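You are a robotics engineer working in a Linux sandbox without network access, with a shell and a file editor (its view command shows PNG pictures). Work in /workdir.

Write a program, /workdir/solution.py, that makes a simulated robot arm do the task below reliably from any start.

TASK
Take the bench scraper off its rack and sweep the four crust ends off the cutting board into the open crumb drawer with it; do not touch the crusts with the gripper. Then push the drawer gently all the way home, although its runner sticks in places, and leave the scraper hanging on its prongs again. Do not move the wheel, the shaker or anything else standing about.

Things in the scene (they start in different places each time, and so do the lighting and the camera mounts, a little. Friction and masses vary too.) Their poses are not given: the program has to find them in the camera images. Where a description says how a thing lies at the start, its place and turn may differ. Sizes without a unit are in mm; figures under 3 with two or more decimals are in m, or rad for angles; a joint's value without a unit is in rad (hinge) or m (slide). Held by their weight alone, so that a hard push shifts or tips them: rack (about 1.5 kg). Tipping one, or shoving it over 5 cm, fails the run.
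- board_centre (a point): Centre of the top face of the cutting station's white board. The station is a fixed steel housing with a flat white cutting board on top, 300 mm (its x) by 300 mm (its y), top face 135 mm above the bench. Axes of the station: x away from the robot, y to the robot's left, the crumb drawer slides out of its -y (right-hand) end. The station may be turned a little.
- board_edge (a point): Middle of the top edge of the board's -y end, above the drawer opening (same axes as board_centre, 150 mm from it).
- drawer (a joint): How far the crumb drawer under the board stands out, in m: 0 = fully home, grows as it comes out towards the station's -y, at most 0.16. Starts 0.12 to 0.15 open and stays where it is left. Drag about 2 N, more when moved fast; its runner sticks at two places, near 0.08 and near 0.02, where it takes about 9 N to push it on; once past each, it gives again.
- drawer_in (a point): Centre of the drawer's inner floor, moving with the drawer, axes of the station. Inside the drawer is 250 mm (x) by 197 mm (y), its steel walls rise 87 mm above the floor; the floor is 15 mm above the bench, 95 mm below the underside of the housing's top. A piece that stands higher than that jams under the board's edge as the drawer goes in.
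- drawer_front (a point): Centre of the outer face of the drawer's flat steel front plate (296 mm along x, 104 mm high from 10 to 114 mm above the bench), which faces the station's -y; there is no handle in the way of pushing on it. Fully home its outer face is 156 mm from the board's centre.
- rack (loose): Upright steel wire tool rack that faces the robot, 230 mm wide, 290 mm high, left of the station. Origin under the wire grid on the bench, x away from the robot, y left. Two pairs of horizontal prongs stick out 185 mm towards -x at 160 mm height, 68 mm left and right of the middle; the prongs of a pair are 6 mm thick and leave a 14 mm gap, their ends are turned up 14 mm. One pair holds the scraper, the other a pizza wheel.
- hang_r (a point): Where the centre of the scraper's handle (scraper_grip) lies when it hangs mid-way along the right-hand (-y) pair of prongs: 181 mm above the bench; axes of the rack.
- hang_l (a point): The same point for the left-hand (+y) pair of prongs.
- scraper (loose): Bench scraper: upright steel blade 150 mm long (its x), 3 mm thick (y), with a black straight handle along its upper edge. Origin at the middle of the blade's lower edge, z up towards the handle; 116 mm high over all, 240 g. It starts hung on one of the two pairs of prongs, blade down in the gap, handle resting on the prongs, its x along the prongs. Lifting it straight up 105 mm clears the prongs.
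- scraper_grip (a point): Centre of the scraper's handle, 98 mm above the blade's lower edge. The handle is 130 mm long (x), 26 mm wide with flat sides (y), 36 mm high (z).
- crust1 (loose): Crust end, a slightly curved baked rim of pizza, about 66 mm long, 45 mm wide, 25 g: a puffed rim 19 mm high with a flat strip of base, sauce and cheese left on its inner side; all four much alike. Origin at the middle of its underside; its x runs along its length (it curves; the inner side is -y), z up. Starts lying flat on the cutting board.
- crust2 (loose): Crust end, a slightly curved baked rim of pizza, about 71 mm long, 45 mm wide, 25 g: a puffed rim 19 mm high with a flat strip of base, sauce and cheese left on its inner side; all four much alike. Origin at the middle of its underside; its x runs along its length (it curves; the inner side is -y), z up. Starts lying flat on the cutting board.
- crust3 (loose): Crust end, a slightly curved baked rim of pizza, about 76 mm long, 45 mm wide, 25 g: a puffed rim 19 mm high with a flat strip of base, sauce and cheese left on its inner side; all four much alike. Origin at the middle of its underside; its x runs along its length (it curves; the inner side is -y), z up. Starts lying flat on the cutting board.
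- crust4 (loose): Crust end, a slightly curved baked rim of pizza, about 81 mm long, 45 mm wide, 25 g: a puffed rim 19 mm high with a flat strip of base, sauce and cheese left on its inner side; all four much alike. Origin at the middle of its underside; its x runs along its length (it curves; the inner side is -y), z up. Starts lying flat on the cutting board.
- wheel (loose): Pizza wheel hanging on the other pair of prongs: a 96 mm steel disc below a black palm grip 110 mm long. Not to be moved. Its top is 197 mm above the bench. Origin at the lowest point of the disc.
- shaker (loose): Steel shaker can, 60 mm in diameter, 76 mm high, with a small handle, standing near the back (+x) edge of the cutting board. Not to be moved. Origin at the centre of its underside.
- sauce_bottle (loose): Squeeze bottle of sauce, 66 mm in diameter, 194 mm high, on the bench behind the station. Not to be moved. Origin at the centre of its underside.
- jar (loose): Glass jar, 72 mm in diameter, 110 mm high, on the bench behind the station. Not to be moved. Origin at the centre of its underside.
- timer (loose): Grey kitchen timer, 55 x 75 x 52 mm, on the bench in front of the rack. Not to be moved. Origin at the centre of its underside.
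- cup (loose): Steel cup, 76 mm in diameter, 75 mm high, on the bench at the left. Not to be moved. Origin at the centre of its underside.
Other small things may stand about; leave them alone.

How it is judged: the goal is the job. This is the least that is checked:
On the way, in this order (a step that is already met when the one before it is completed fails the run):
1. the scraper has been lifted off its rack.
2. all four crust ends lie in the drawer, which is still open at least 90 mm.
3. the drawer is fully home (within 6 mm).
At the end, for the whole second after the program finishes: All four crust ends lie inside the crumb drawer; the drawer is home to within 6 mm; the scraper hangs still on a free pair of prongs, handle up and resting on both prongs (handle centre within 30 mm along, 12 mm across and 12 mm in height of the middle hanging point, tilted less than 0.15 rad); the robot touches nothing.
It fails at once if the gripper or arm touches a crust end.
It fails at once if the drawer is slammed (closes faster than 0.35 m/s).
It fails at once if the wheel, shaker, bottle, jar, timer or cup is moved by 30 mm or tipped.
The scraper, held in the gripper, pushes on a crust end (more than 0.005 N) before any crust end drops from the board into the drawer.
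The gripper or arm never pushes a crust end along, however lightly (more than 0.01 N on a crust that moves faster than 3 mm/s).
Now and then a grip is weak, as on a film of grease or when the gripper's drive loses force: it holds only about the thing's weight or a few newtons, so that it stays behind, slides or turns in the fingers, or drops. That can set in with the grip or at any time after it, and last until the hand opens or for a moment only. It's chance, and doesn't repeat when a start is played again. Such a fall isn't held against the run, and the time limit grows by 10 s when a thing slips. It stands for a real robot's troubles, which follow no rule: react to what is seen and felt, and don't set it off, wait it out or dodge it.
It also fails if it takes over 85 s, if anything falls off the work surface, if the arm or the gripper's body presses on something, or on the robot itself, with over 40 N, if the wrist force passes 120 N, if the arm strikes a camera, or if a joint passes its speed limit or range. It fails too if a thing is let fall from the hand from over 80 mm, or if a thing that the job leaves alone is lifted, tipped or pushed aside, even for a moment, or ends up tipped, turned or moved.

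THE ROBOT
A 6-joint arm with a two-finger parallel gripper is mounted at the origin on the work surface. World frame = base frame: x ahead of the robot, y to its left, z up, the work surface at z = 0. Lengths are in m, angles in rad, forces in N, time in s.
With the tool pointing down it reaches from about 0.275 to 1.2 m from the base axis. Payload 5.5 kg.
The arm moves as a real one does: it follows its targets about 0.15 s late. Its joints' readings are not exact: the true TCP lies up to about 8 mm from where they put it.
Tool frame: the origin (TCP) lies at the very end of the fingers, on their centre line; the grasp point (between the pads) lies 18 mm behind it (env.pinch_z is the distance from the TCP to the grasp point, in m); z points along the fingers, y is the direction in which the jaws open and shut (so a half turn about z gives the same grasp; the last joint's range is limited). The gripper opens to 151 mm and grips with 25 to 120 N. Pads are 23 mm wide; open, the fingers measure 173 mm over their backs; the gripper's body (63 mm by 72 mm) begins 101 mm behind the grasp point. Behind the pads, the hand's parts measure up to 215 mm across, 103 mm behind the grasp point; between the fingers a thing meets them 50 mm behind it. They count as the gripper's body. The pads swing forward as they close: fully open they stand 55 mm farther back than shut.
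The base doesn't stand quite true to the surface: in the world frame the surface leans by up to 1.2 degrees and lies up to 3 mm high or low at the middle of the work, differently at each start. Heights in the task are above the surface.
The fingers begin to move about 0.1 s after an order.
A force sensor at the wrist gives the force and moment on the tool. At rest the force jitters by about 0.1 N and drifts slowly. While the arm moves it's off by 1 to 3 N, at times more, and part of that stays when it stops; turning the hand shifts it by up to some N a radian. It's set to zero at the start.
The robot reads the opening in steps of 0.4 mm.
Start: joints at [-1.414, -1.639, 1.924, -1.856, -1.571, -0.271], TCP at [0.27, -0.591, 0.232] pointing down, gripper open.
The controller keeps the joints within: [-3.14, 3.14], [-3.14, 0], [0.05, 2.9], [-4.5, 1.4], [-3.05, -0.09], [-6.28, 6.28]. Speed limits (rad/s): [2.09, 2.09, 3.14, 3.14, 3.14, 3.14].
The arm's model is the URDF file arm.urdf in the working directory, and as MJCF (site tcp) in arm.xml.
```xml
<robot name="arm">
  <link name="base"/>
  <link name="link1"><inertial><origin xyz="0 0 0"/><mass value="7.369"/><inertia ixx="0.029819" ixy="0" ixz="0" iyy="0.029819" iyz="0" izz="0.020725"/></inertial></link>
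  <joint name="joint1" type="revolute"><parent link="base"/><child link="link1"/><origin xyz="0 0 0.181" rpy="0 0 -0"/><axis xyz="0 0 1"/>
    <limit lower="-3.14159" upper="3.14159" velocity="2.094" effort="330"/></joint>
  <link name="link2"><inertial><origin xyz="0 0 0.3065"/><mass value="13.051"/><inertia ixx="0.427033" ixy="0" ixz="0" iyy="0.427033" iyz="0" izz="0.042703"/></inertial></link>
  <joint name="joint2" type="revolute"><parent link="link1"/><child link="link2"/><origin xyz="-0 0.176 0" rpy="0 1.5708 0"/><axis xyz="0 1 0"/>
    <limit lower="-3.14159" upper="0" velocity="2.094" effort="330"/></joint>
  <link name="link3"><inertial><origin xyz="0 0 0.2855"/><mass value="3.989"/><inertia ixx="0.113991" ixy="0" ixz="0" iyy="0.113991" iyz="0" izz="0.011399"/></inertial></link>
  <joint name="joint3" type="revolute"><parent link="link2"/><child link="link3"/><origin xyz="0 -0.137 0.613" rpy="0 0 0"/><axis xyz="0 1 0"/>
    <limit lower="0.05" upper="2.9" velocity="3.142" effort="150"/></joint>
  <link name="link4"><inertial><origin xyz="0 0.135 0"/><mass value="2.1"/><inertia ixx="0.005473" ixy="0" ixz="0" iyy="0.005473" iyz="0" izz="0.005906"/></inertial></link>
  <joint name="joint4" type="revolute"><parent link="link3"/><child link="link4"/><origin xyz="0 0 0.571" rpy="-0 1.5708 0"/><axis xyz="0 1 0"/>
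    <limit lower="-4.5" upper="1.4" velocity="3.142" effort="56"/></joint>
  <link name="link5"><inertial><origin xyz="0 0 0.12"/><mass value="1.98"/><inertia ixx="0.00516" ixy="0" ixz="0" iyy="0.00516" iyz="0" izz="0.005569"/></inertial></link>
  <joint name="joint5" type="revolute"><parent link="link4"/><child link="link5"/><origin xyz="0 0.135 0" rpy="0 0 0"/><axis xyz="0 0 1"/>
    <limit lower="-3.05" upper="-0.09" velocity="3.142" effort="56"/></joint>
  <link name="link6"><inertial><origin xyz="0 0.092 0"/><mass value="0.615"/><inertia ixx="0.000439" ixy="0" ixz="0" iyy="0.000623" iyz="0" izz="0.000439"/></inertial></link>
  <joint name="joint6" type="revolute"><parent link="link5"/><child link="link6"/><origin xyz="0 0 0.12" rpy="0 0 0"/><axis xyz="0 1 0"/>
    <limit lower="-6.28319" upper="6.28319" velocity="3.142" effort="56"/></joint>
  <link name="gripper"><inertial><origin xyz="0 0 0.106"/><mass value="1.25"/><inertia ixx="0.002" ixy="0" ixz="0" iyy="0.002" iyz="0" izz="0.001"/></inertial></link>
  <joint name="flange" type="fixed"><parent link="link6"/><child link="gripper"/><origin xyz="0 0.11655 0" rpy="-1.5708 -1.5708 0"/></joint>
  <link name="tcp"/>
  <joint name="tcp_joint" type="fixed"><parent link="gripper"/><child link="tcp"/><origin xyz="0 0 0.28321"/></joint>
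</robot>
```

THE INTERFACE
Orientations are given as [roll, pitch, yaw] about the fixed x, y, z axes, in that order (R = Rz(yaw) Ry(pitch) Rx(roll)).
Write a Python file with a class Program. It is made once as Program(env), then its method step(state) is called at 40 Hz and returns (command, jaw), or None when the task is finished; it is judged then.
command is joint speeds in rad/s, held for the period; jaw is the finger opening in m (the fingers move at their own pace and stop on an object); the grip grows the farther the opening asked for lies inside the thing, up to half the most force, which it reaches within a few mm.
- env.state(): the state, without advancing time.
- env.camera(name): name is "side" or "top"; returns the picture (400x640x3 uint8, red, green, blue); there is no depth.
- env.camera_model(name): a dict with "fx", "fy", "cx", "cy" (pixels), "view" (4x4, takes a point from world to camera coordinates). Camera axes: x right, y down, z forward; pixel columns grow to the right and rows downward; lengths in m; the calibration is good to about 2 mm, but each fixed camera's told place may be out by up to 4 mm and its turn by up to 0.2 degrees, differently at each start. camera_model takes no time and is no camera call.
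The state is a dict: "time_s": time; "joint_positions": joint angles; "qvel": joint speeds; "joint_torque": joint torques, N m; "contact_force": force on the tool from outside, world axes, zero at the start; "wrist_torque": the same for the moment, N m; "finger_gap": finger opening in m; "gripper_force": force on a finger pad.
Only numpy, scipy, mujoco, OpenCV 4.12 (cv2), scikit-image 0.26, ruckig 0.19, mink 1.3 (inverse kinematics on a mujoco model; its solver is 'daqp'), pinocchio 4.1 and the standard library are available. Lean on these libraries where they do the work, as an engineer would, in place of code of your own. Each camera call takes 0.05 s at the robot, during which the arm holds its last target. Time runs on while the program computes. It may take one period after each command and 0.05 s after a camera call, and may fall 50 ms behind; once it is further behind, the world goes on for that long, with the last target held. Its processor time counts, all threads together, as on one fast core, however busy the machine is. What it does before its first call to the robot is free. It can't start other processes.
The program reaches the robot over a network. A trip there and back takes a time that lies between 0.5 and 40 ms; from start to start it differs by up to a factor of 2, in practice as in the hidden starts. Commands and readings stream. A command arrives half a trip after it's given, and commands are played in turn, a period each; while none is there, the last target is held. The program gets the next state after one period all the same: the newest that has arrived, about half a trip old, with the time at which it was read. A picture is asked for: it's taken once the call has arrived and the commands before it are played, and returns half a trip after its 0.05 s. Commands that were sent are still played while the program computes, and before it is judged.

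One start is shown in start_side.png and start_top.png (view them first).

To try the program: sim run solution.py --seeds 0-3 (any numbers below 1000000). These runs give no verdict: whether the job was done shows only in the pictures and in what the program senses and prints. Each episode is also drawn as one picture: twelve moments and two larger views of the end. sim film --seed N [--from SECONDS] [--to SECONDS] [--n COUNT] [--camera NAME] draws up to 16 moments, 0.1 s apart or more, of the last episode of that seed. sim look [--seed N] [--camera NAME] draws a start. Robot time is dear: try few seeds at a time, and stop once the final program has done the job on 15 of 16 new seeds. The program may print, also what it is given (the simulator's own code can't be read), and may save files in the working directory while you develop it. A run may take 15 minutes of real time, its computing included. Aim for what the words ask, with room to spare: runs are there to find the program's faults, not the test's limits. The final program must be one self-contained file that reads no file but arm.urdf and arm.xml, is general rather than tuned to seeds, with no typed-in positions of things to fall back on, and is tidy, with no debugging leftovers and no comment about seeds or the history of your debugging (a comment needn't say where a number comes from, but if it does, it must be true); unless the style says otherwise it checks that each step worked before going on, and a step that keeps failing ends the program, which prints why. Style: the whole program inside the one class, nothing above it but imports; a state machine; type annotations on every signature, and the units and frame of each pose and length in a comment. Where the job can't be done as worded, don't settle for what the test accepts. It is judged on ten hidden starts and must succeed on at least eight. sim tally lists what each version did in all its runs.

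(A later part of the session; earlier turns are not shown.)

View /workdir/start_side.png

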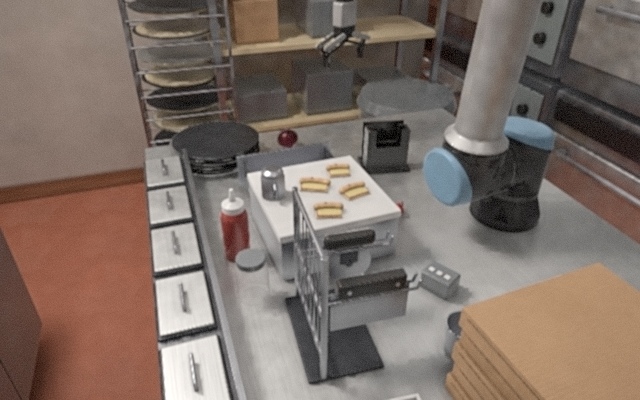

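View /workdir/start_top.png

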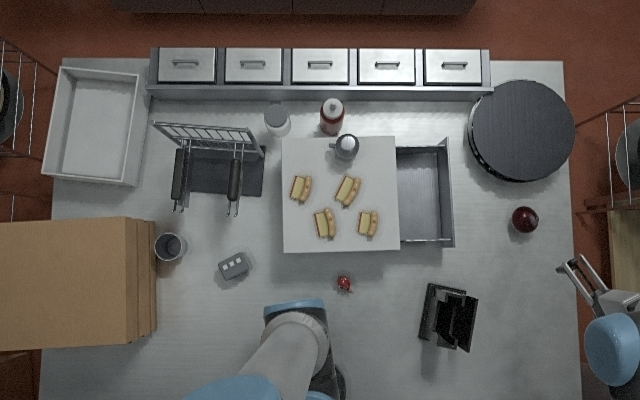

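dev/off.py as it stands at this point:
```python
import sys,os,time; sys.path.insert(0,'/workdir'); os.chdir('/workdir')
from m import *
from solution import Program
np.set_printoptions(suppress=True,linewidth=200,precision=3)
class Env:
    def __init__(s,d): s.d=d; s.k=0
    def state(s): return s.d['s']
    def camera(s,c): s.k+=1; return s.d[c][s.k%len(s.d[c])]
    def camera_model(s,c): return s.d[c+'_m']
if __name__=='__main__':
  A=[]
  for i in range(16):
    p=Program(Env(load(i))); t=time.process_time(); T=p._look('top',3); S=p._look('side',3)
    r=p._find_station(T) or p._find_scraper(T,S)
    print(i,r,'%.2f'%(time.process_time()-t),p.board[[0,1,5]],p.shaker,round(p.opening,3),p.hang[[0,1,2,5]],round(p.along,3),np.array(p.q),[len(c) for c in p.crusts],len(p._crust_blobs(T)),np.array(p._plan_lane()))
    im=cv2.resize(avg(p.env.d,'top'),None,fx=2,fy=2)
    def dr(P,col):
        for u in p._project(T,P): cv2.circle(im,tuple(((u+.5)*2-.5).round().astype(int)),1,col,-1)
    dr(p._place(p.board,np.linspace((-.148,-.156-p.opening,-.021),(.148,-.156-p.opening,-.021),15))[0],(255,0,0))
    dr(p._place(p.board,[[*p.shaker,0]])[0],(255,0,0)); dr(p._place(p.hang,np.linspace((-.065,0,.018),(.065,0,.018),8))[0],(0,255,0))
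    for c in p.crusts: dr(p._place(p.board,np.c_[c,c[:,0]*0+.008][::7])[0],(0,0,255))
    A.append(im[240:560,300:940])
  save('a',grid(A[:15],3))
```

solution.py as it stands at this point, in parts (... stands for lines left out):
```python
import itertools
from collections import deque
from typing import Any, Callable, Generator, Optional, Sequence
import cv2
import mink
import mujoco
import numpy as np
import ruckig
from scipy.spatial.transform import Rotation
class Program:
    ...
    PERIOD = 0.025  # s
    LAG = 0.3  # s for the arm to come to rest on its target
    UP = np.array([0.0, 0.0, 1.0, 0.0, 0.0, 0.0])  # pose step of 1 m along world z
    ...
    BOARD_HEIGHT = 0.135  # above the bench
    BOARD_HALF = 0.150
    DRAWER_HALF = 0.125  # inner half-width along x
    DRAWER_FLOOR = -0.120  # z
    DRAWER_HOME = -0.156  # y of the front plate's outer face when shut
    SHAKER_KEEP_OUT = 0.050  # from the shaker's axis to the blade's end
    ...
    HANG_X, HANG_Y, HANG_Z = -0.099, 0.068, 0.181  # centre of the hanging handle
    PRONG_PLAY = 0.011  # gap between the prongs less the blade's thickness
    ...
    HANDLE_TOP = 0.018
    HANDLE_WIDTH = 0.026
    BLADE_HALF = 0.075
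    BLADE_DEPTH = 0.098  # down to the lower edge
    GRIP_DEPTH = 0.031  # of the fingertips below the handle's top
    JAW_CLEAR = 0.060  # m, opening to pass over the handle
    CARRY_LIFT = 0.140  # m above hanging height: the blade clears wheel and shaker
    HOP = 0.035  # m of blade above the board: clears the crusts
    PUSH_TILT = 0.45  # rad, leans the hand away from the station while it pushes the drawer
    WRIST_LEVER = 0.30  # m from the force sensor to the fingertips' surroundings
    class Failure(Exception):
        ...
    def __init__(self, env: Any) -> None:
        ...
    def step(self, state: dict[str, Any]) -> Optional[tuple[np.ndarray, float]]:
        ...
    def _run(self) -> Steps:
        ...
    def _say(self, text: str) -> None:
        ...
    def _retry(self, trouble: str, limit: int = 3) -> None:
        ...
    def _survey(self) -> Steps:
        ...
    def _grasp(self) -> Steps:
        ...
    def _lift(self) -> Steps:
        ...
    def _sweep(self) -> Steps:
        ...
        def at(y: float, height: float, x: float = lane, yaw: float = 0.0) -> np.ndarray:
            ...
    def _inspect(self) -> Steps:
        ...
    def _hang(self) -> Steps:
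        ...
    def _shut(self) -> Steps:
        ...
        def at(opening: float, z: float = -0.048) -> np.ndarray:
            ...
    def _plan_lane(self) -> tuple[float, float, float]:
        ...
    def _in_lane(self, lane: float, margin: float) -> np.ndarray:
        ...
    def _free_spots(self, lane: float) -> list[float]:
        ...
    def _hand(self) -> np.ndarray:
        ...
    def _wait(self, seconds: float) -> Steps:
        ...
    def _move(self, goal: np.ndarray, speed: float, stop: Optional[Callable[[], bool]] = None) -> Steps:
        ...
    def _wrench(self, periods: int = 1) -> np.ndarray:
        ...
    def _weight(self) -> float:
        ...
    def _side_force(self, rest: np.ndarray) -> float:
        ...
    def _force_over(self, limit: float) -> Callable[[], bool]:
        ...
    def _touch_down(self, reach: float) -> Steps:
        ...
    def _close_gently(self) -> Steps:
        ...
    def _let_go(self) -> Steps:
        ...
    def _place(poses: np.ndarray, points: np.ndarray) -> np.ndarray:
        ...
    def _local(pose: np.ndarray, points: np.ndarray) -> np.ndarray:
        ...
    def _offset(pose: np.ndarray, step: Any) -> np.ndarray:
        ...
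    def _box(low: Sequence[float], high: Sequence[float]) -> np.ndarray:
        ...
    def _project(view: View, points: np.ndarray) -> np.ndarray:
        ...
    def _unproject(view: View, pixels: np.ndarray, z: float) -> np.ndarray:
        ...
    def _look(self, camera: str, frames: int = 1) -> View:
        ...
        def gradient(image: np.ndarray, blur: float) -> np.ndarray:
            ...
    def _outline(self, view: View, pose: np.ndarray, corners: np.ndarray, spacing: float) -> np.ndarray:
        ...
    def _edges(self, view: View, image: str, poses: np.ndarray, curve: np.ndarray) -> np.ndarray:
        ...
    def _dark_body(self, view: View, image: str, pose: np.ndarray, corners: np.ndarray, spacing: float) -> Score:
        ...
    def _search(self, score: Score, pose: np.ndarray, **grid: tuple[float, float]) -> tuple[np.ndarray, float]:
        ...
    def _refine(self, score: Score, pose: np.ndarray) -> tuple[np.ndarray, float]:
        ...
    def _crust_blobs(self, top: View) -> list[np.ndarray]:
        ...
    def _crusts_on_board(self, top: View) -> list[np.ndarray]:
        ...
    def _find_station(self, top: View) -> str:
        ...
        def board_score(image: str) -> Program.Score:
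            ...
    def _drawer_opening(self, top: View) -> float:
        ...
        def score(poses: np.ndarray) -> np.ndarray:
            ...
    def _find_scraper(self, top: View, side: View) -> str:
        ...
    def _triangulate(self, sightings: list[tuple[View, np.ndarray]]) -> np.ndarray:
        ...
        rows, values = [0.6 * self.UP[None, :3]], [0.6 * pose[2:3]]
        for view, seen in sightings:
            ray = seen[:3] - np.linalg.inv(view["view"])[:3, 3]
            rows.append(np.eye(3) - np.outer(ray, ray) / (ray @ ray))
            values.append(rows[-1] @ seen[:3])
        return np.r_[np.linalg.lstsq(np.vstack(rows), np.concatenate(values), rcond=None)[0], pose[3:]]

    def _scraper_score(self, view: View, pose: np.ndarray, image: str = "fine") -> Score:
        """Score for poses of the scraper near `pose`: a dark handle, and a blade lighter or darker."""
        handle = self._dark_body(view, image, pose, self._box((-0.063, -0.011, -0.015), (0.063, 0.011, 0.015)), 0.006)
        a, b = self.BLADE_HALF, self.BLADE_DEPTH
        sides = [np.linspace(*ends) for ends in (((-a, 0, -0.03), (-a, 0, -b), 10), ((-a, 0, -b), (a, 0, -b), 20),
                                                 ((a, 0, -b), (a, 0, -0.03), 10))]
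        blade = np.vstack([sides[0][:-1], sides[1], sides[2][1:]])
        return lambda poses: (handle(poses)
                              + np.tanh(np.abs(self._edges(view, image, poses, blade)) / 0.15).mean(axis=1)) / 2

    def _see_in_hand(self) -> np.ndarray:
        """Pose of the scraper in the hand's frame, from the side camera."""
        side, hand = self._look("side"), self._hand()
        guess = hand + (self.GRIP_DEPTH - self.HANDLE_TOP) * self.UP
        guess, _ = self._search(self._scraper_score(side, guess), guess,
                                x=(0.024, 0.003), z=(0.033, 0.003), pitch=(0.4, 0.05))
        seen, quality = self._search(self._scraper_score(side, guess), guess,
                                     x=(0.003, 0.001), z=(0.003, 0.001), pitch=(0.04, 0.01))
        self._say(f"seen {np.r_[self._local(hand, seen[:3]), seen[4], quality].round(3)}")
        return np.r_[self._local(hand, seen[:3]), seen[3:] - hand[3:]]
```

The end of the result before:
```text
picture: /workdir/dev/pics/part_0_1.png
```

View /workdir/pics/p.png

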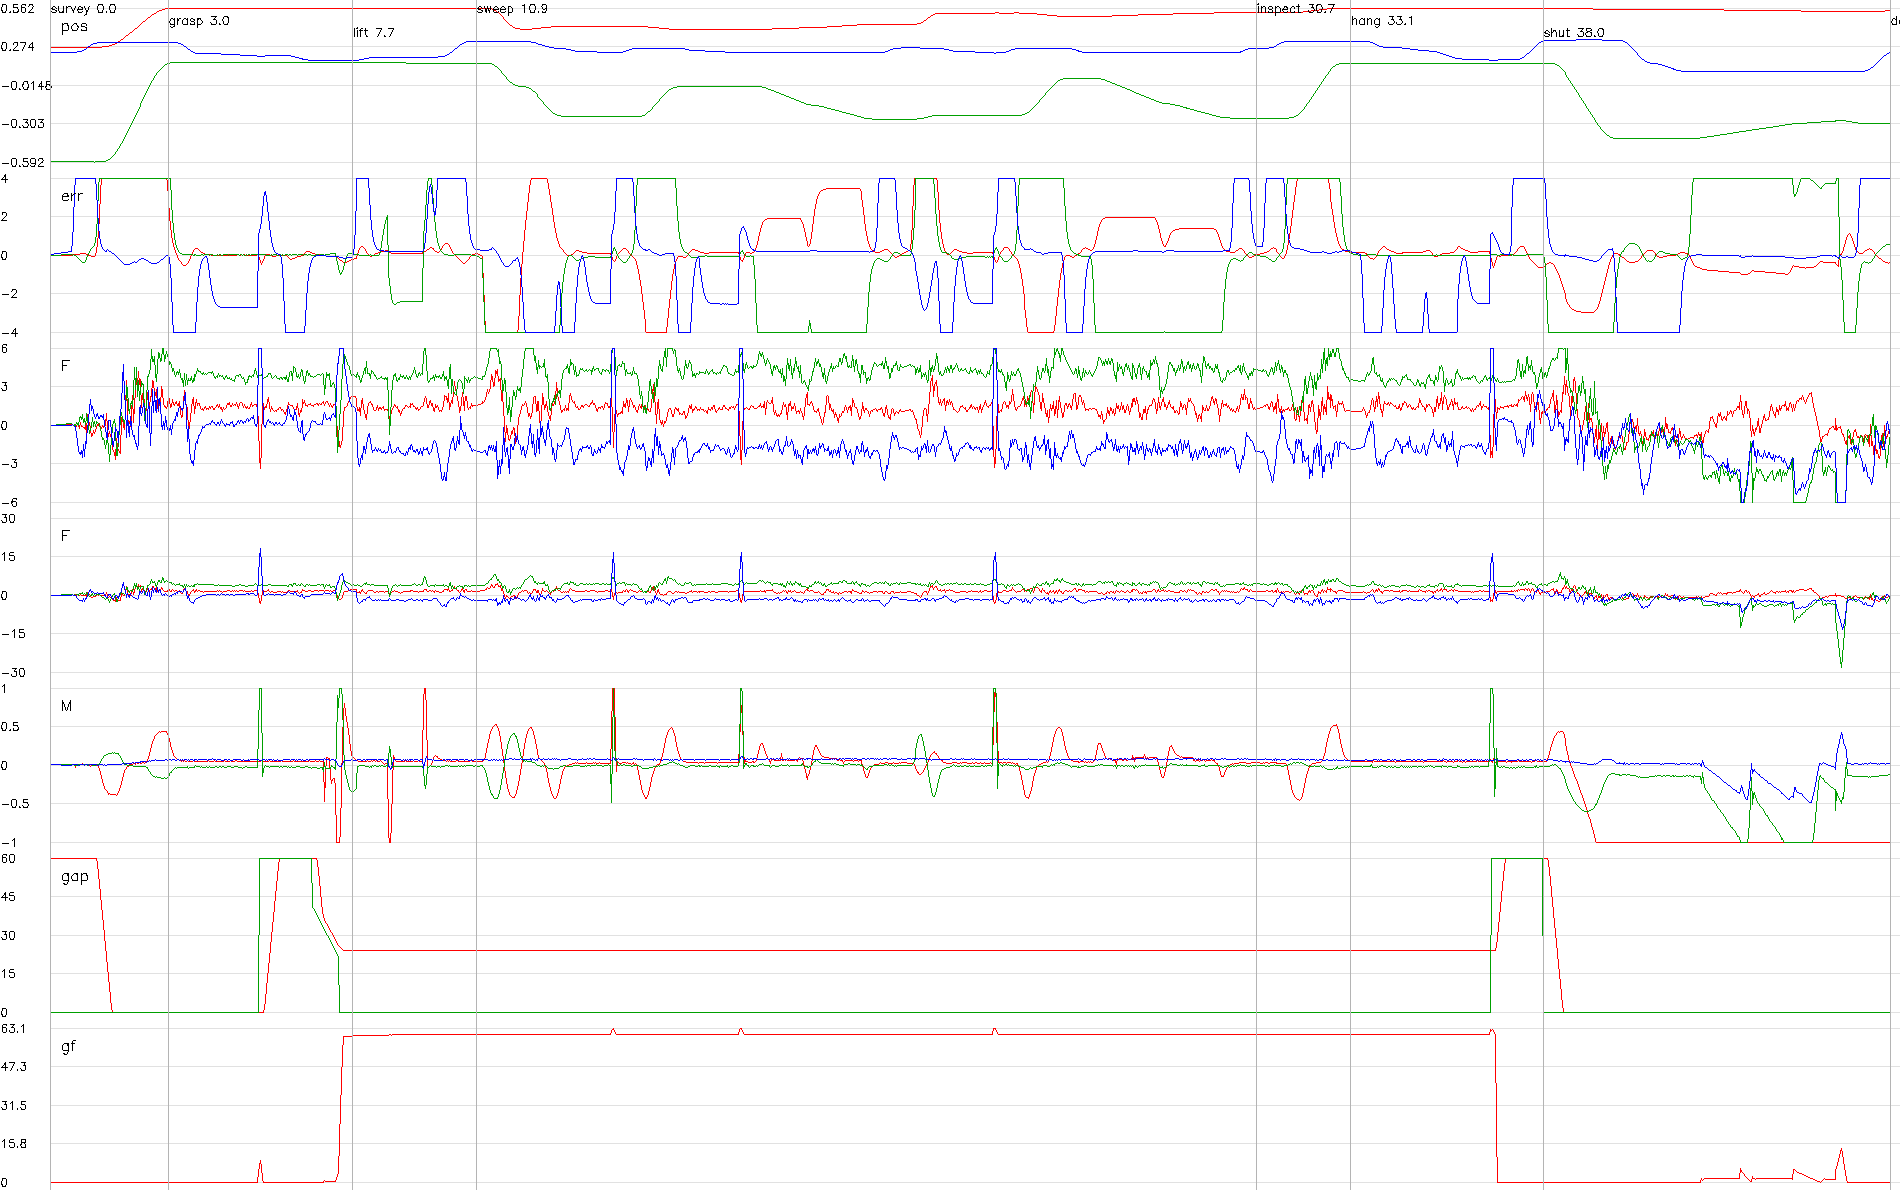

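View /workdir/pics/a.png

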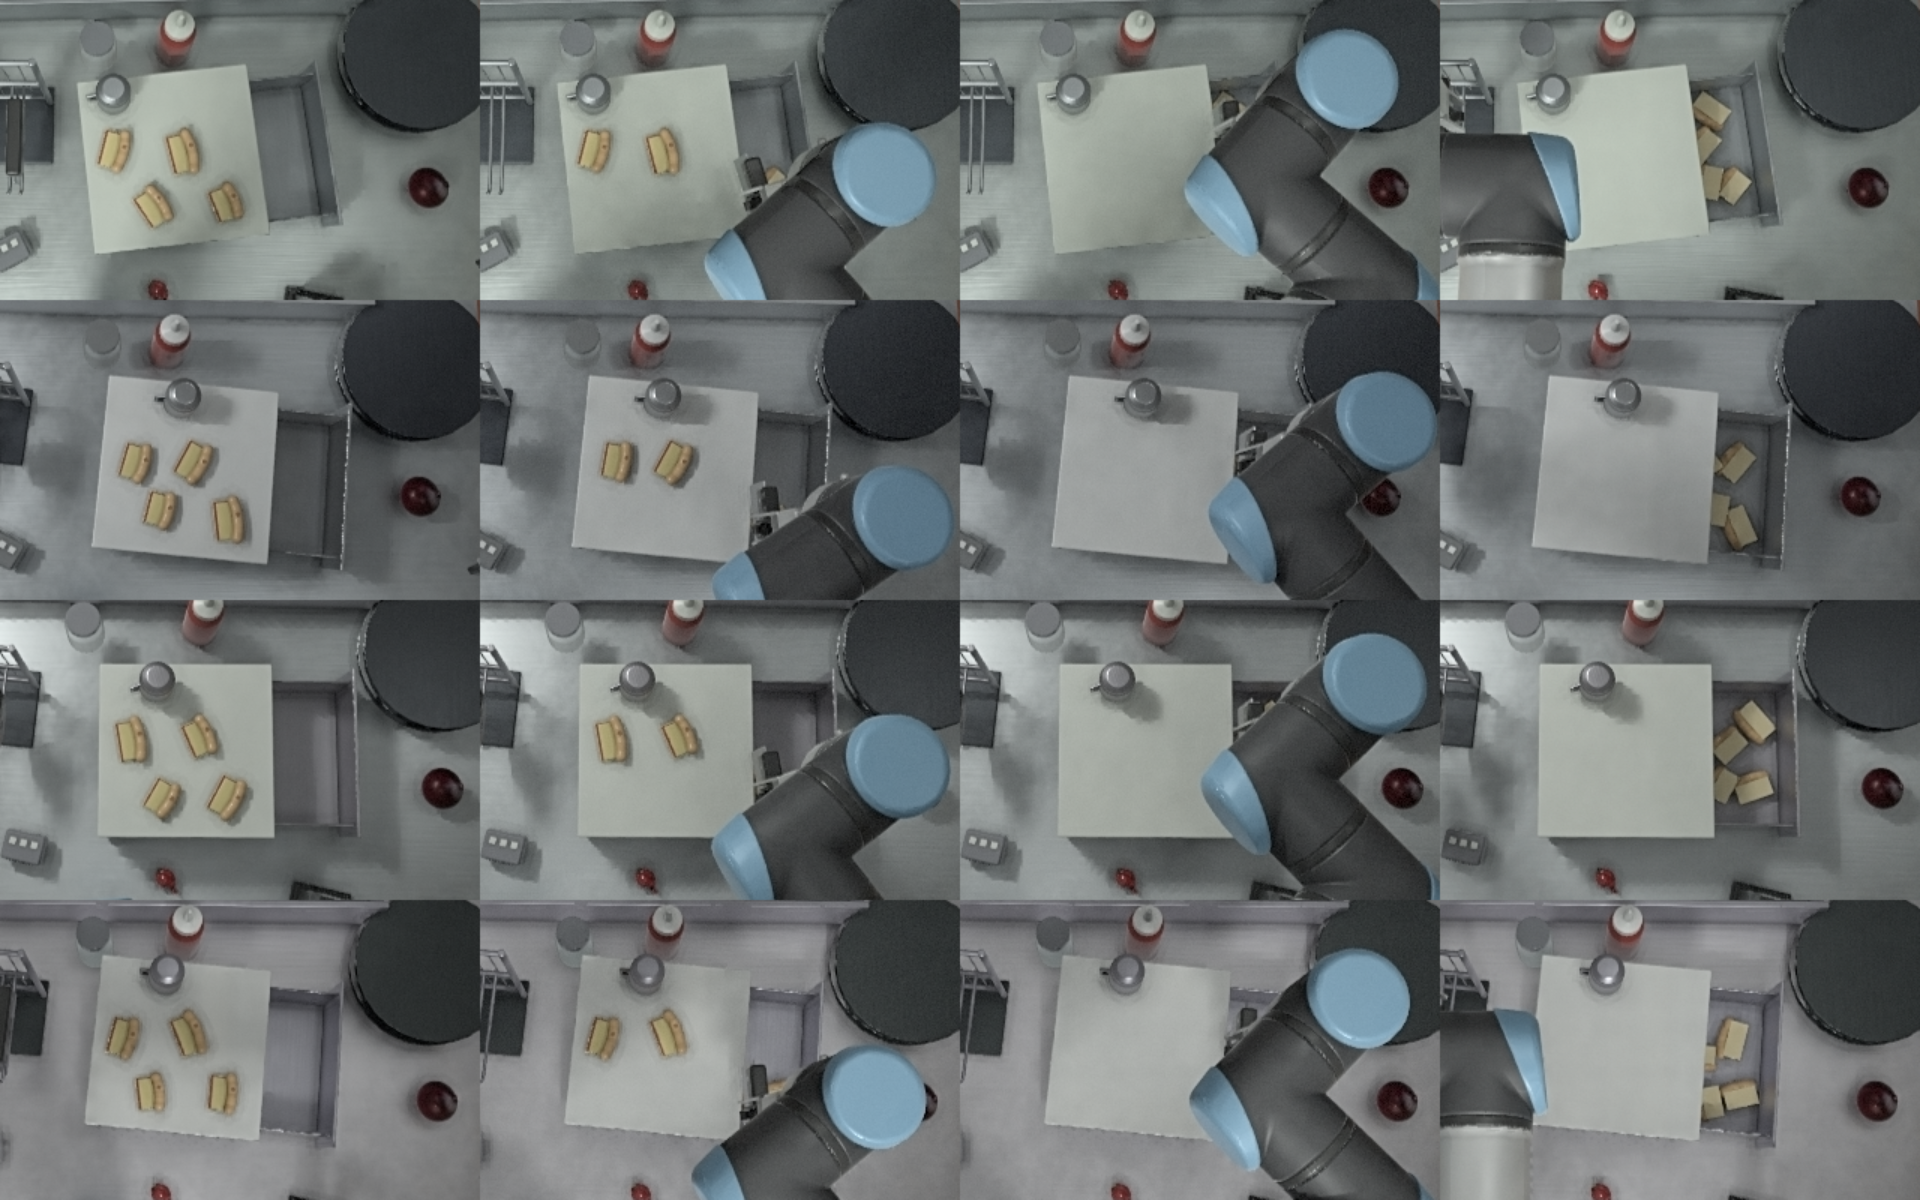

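```bash
cd /workdir/dev; rm -rf pics; cat > ih.py <<'E'
from off import *
A=[]
for s,r in zip((1,2,3,4),(652723,620940,126132,45055)):
    log,im,o=pickle.load(open(f'data/run_{r}.pkl','rb'))
    L=np.array([l[1] for l in log if l[0]=='shut']); v=np.diff(L[:,8])/np.diff(L[:,0]); k=L[1:,9]<.1
    print('push vmax',v[k].max(),'Fy',np.sort(L[1:,14][k]-L[1:,14][k][20])[[0,10,15,20]])
    d=load(s); p=Program(Env(d)); T=p._look('top',3); S=p._look('side',3); p._find_station(T); p._find_scraper(T,S)
    print('ref',p._local(o['grip'],p.hang_in_side[:3]),p._local(o['grip'],p.hang[:3]))
    for t,c,h,rgb,m in [i for i in im if i[1]=='side'][1:5]:
        d['side']=[rgb]; p._hand=lambda:h; ih=p._see_in_hand()
        P=p._offset(h,ih); z=cv2.resize(rgb,None,fx=3,fy=3)
        for u in p._project(S,p._place(P,np.vstack([p._box((-.065,-.013,-.018),(.065,.013,.018)),p._box((-.075,0,-.098),(.075,0,-.018))]))[0]): cv2.circle(z,tuple(((u+.5)*3-.5).round().astype(int)),2,(255,0,0),-1)
        u=(p._project(S,h[:3])*3).astype(int); cv2.circle(z,tuple(u),3,(0,255,0),-1); A.append(z[u[1]-150:u[1]+200,u[0]-220:u[0]+220])
save('a',grid(A,4))
E
python ih.py
```

View /workdir/pics/a.png

```text
push vmax 0.04950667046591144 Fy [-26.725 -10.09   -7.624  -6.847]
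ref [-0.     0.003  0.007] [-0.     0.006  0.011]
  0.4 s  seen [-0.001  0.     0.005  0.03   0.736]
  0.4 s  seen [-0.002  0.     0.004  0.01   0.567]
  0.4 s  seen [-0.001  0.     0.005  0.03   0.624]
  0.4 s  seen [-0.001  0.     0.004  0.03   0.746]
push vmax 0.0504688502354995 Fy [-29.186  -9.308  -8.245  -7.037]
ref [-0.001  0.005  0.006] [-0.     0.006  0.005]
  0.4 s  seen [-0.002 -0.     0.001  0.     0.645]
  0.4 s  seen [ 0.003 -0.    -0.002  0.     0.67 ]
  0.4 s  seen [ 0.003 -0.    -0.001 -0.01   0.659]
  0.4 s  seen [-0.002 -0.     0.001  0.001  0.663]
push vmax 0.04973450192289624 Fy [-27.591  -9.331  -8.545  -6.315]
ref [-0.003 -0.     0.006] [-0.     0.002  0.01 ]
  0.5 s  seen [-0.003 -0.     0.006 -0.03   0.53 ]
  0.5 s  seen [-0.001  0.     0.007 -0.02   0.691]
  0.5 s  seen [-0.001  0.     0.008 -0.01   0.727]
  0.5 s  seen [-0.003 -0.     0.006 -0.01   0.54 ]
push vmax 0.04920224770333772 Fy [-27.8    -8.991  -7.714  -5.783]
ref [-0.034  0.144  0.011] [-0.033  0.149  0.01 ]
  0.4 s  seen [ 0.006 -0.     0.008 -0.01   0.649]
  0.4 s  seen [0.026 0.    0.001 0.    0.534]
  0.4 s  seen [0.025 0.    0.002 0.02  0.65 ]
  0.4 s  seen [ 0.006 -0.     0.007  0.011  0.699]
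```

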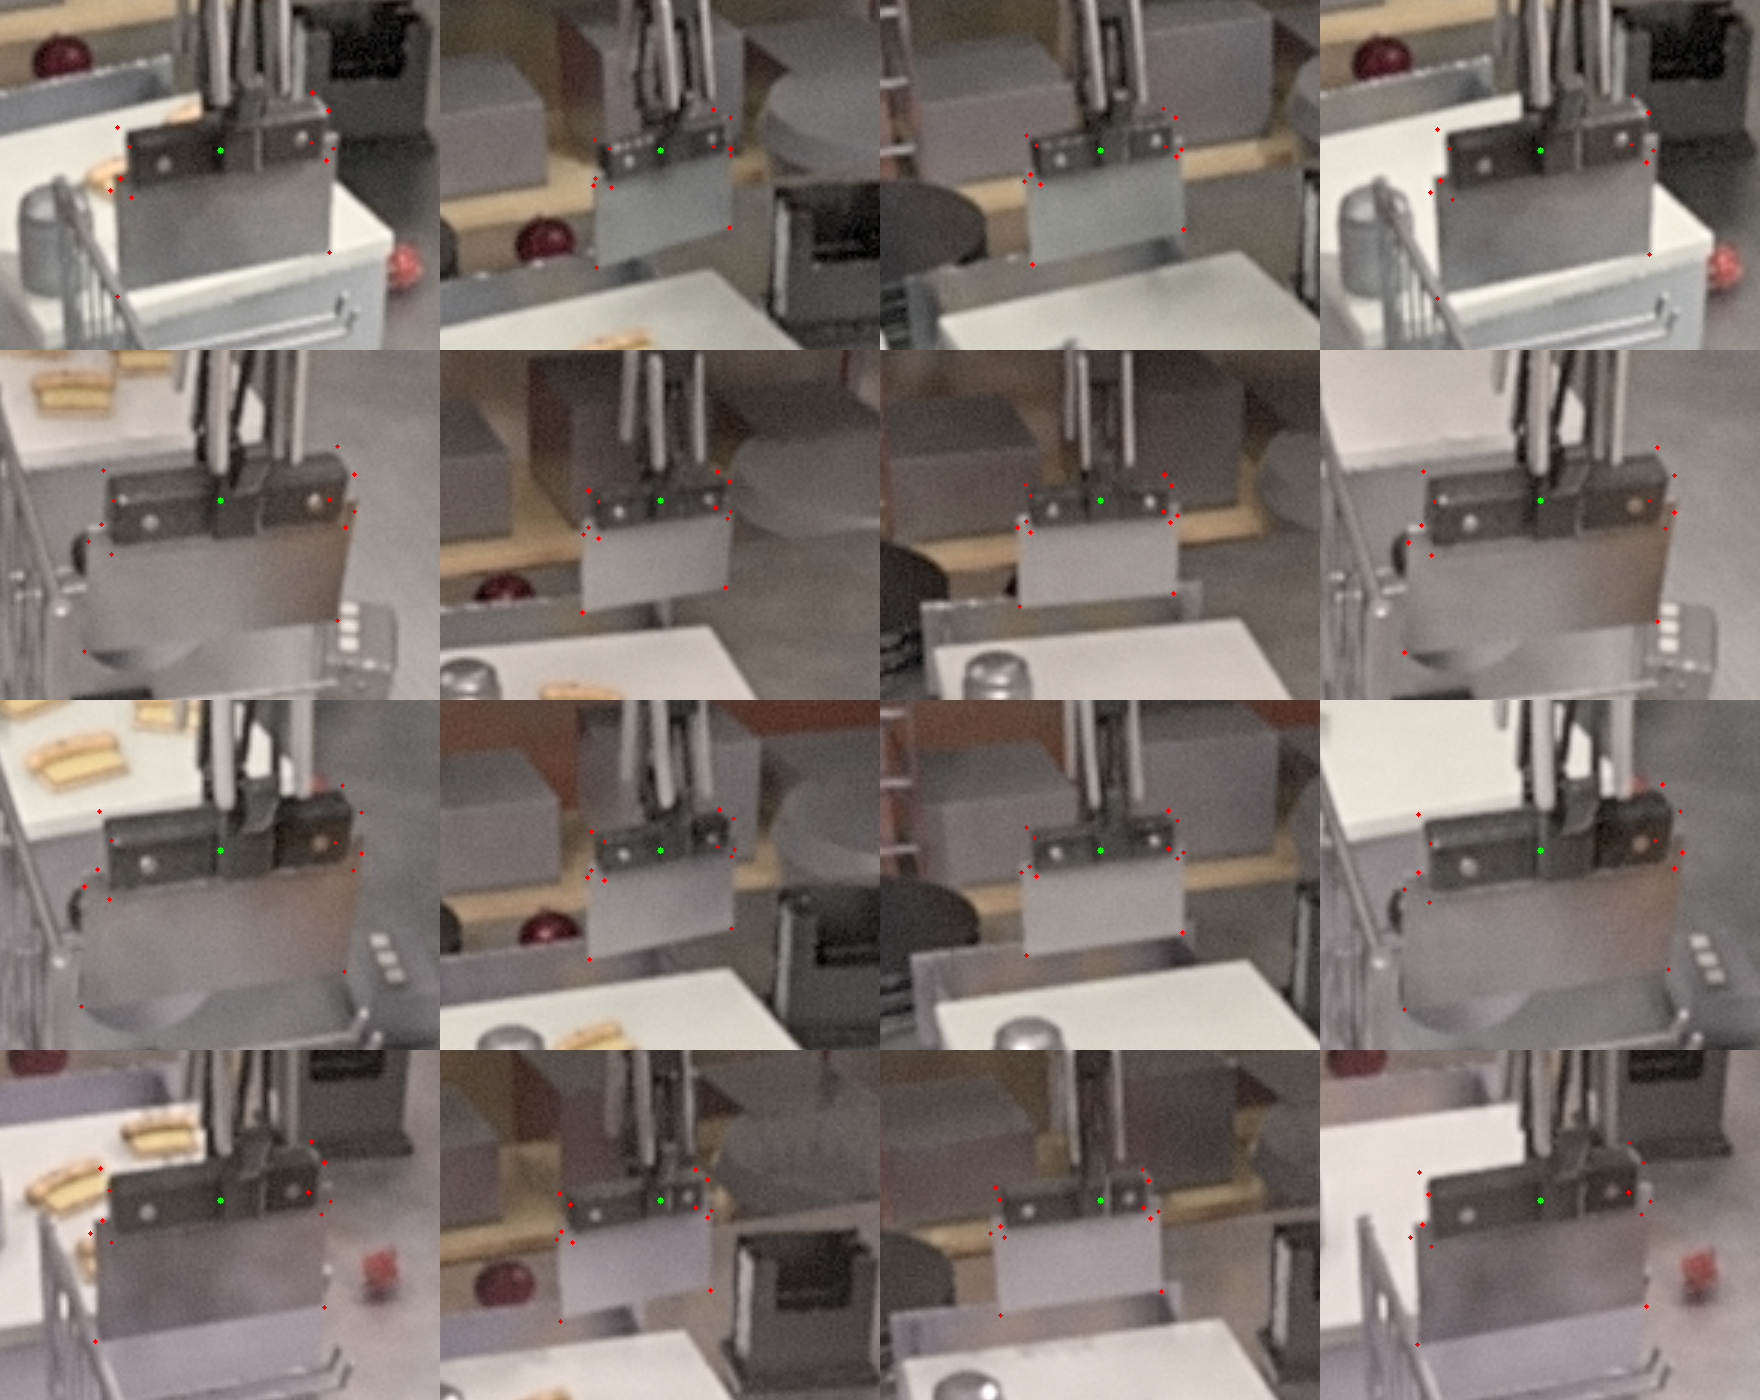

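```bash
cd /workdir; python - <<'E'
s=open('solution.py').read()
a=s.index("    def _scraper_score"); b=s.index("    def _see_in_hand")
s=s[:a]+'''    def _scraper_score(self, side: View, pose: np.ndarray) -> Score:
        """Score for poses of the scraper near `pose`: dark handle, two bright rivets, the blade's edges."""
        handle = self._dark_body(side, "fine", pose, self._box((-0.063, -0.011, -0.015), (0.063, 0.011, 0.015)), 0.006)
        rivet = self._box((-0.003, self.HANDLE_WIDTH / 2, -0.003), (0.003, self.HANDLE_WIDTH / 2, 0.003))
        rivets = [self._dark_body(side, "fine", pose, rivet + [x, 0.0, 0.0], 0.003) for x in (-0.0455, 0.0455)]
        a, b = self.BLADE_HALF, self.BLADE_DEPTH
        blade = np.vstack([np.linspace((-a, 0, -0.03), (-a, 0, -b), 9, endpoint=False),
                           np.linspace((-a, 0, -b), (a, 0, -b), 19, endpoint=False),
                           np.linspace((a, 0, -b), (a, 0, -0.03), 10)])

        def score(poses: np.ndarray) -> np.ndarray:
            edges = np.tanh(np.abs(self._edges(side, "fine", poses, blade)) / 0.15).mean(axis=1)
            return (handle(poses) + edges - (rivets[0](poses) + rivets[1](poses)) / 2) / 3

        return score

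'''+s[b:]
open('solution.py','w').write(s)
E
cd dev; sed -i "s/d=load(s); p=/d=load(s); d.update({im[0][1]:[im[0][3]],im[1][1]:[im[1][3]],'top_m':im[0][4],'side_m':im[1][4]}); p=/; s/print('ref',/print('ref',p.along,/" ih.py; python ih.py; cp ../pics/a.png ../pics/b.png; python off.py | cut -c1-150
```

View /workdir/pics/b.png

```text
push vmax 0.04950667046591144 Fy [-26.725 -10.09   -7.624  -6.847]
ref 0.004999999999999958 [-0.003  0.003  0.008] [-0.003  0.006  0.011]
  0.4 s  seen [-0.002  0.     0.006  0.02   0.761]
  0.4 s  seen [-0.001  0.     0.006  0.02   0.636]
  0.4 s  seen [-0.001  0.     0.005  0.03   0.688]
  0.4 s  seen [-0.003  0.     0.006  0.03   0.761]
push vmax 0.0504688502354995 Fy [-29.186  -9.308  -8.245  -7.037]
ref 0.0 [-0.001  0.005  0.006] [-0.     0.006  0.005]
  0.4 s  seen [-0.002 -0.     0.002  0.01   0.697]
  0.4 s  seen [ 0.003  0.     0.001 -0.01   0.703]
  0.4 s  seen [0.003 0.    0.001 0.    0.705]
  0.4 s  seen [-0.002 -0.     0.001  0.001  0.709]
push vmax 0.04973450192289624 Fy [-27.591  -9.331  -8.545  -6.315]
ref -0.0019999999999999896 [-0.003 -0.001  0.007] [-0.     0.002  0.01 ]
  0.5 s  seen [-0.003 -0.     0.007 -0.03   0.623]
  0.5 s  seen [-0.     0.     0.008 -0.02   0.721]
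  0.5 s  seen [-0.     0.     0.009 -0.01   0.763]
  0.5 s  seen [-0.003 -0.     0.007 -0.01   0.633]
push vmax 0.04920224770333772 Fy [-27.8    -8.991  -7.714  -5.783]
ref 0.00599999999999997 [0.006 0.002 0.007] [0.005 0.002 0.007]
  0.4 s  seen [ 0.008 -0.     0.005  0.01   0.714]
  0.4 s  seen [0.011 0.    0.002 0.03  0.595]
  0.4 s  seen [0.011 0.    0.002 0.03  0.67 ]
  0.4 s  seen [ 0.008 -0.     0.004  0.031  0.73 ]
0  0.31 [ 0.54  -0.117 -0.1  ] [0.113 0.01 ] 0.124 [0.576 0.36  0.185 0.051] 0.004 [0.558 0.652 0.719 0.619 0.69  0.241 0.727] [416, 456, 503, 395] 4 
1  0.32 [ 0.521 -0.106  0.092] [0.115 0.09 ] 0.12 [ 0.559  0.155  0.182 -0.029] 0.005 [0.729 0.658 0.768 0.617 0.193 0.773 0.652] [429, 486, 418, 392]
2  0.32 [ 0.508 -0.145 -0.084] [0.113 0.022] 0.129 [ 0.564  0.336  0.182 -0.115] 0.0 [0.759 0.61  0.804 0.657 0.832 0.159 0.812] [446, 408, 398, 502] 
3  0.31 [ 0.517 -0.116  0.012] [0.109 0.052] 0.14 [ 0.565  0.35   0.183 -0.089] -0.002 [0.806 0.665 0.719 0.663 0.798 0.031 0.777] [484, 431, 472, 391
4  0.34 [ 0.521 -0.079 -0.04 ] [0.111 0.072] 0.14 [ 0.55   0.34   0.184 -0.12 ] 0.001 [0.73  0.709 0.752 0.72  0.889 0.165 0.831] [450, 375, 430, 506]
5  0.35 [ 0.548 -0.112 -0.088] [0.117 0.034] 0.125 [ 0.575  0.19   0.181 -0.093] 0.006 [ 0.686  0.538  0.731  0.626 -0.033  0.568  0.595] [458, 409, 3
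6  0.38 [ 0.544 -0.093 -0.052] [0.109 0.018] 0.117 [0.582 0.196 0.184 0.08 ] 0.002 [0.618 0.735 0.793 0.734 0.016 0.596 0.558] [444, 392, 431, 510] 5 
7  0.35 [ 0.542 -0.099 -0.02 ] [0.113 0.096] 0.124 [ 0.586  0.361  0.18  -0.045] -0.002 [ 0.655  0.444  0.607  0.416  0.809 -0.076  0.776] [395, 339, 
8  0.37 [ 0.544 -0.103  0.048] [0.109 0.018] 0.124 [ 0.595  0.288  0.182 -0.027] 0.001 [ 0.746  0.625  0.738  0.701  0.702 -0.03   0.657] [397, 471, 5
9  0.35 [ 0.549 -0.085  0.052] [ 0.109 -0.02 ] 0.14 [0.571 0.389 0.179 0.091] 0.002 [0.561 0.487 0.77  0.489 0.586 0.25  0.655] [393, 469, 439, 369] 4
10  0.33 [ 0.561 -0.115 -0.076] [ 0.111 -0.01 ] 0.138 [0.594 0.185 0.181 0.065] 0.005 [0.755 0.677 0.747 0.563 0.135 0.685 0.448] [396, 445, 473, 368]
11  0.37 [ 0.496 -0.138 -0.092] [ 0.111 -0.012] 0.141 [ 0.536  0.197  0.18  -0.088] 0.002 [0.688 0.322 0.723 0.602 0.052 0.592 0.708] [425, 460, 379, 
12  0.35 [ 0.504 -0.11  -0.056] [0.109 0.068] 0.147 [ 0.54   0.143  0.181 -0.075] -0.001 [0.507 0.609 0.728 0.616 0.045 0.879 0.822] [451, 356, 441, 4
13  0.33 [ 0.541 -0.117 -0.052] [ 0.113 -0.022] 0.134 [ 0.553  0.196  0.184 -0.121] 0.007 [0.614 0.505 0.661 0.683 0.224 0.848 0.74 ] [357, 446, 425, 
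14  0.33 [ 0.517 -0.092 -0.1  ] [ 0.113 -0.008] 0.139 [ 0.548  0.167  0.182 -0.039] 0.001 [ 0.535  0.473  0.697  0.664 -0.038  0.796  0.696] [403, 273
15  0.35 [ 0.552 -0.087  0.068] [0.111 0.07 ] 0.142 [0.584 0.223 0.182 0.051] -0.003 [0.785 0.728 0.813 0.442 0.094 0.589 0.612] [410, 453, 498, 404]
```

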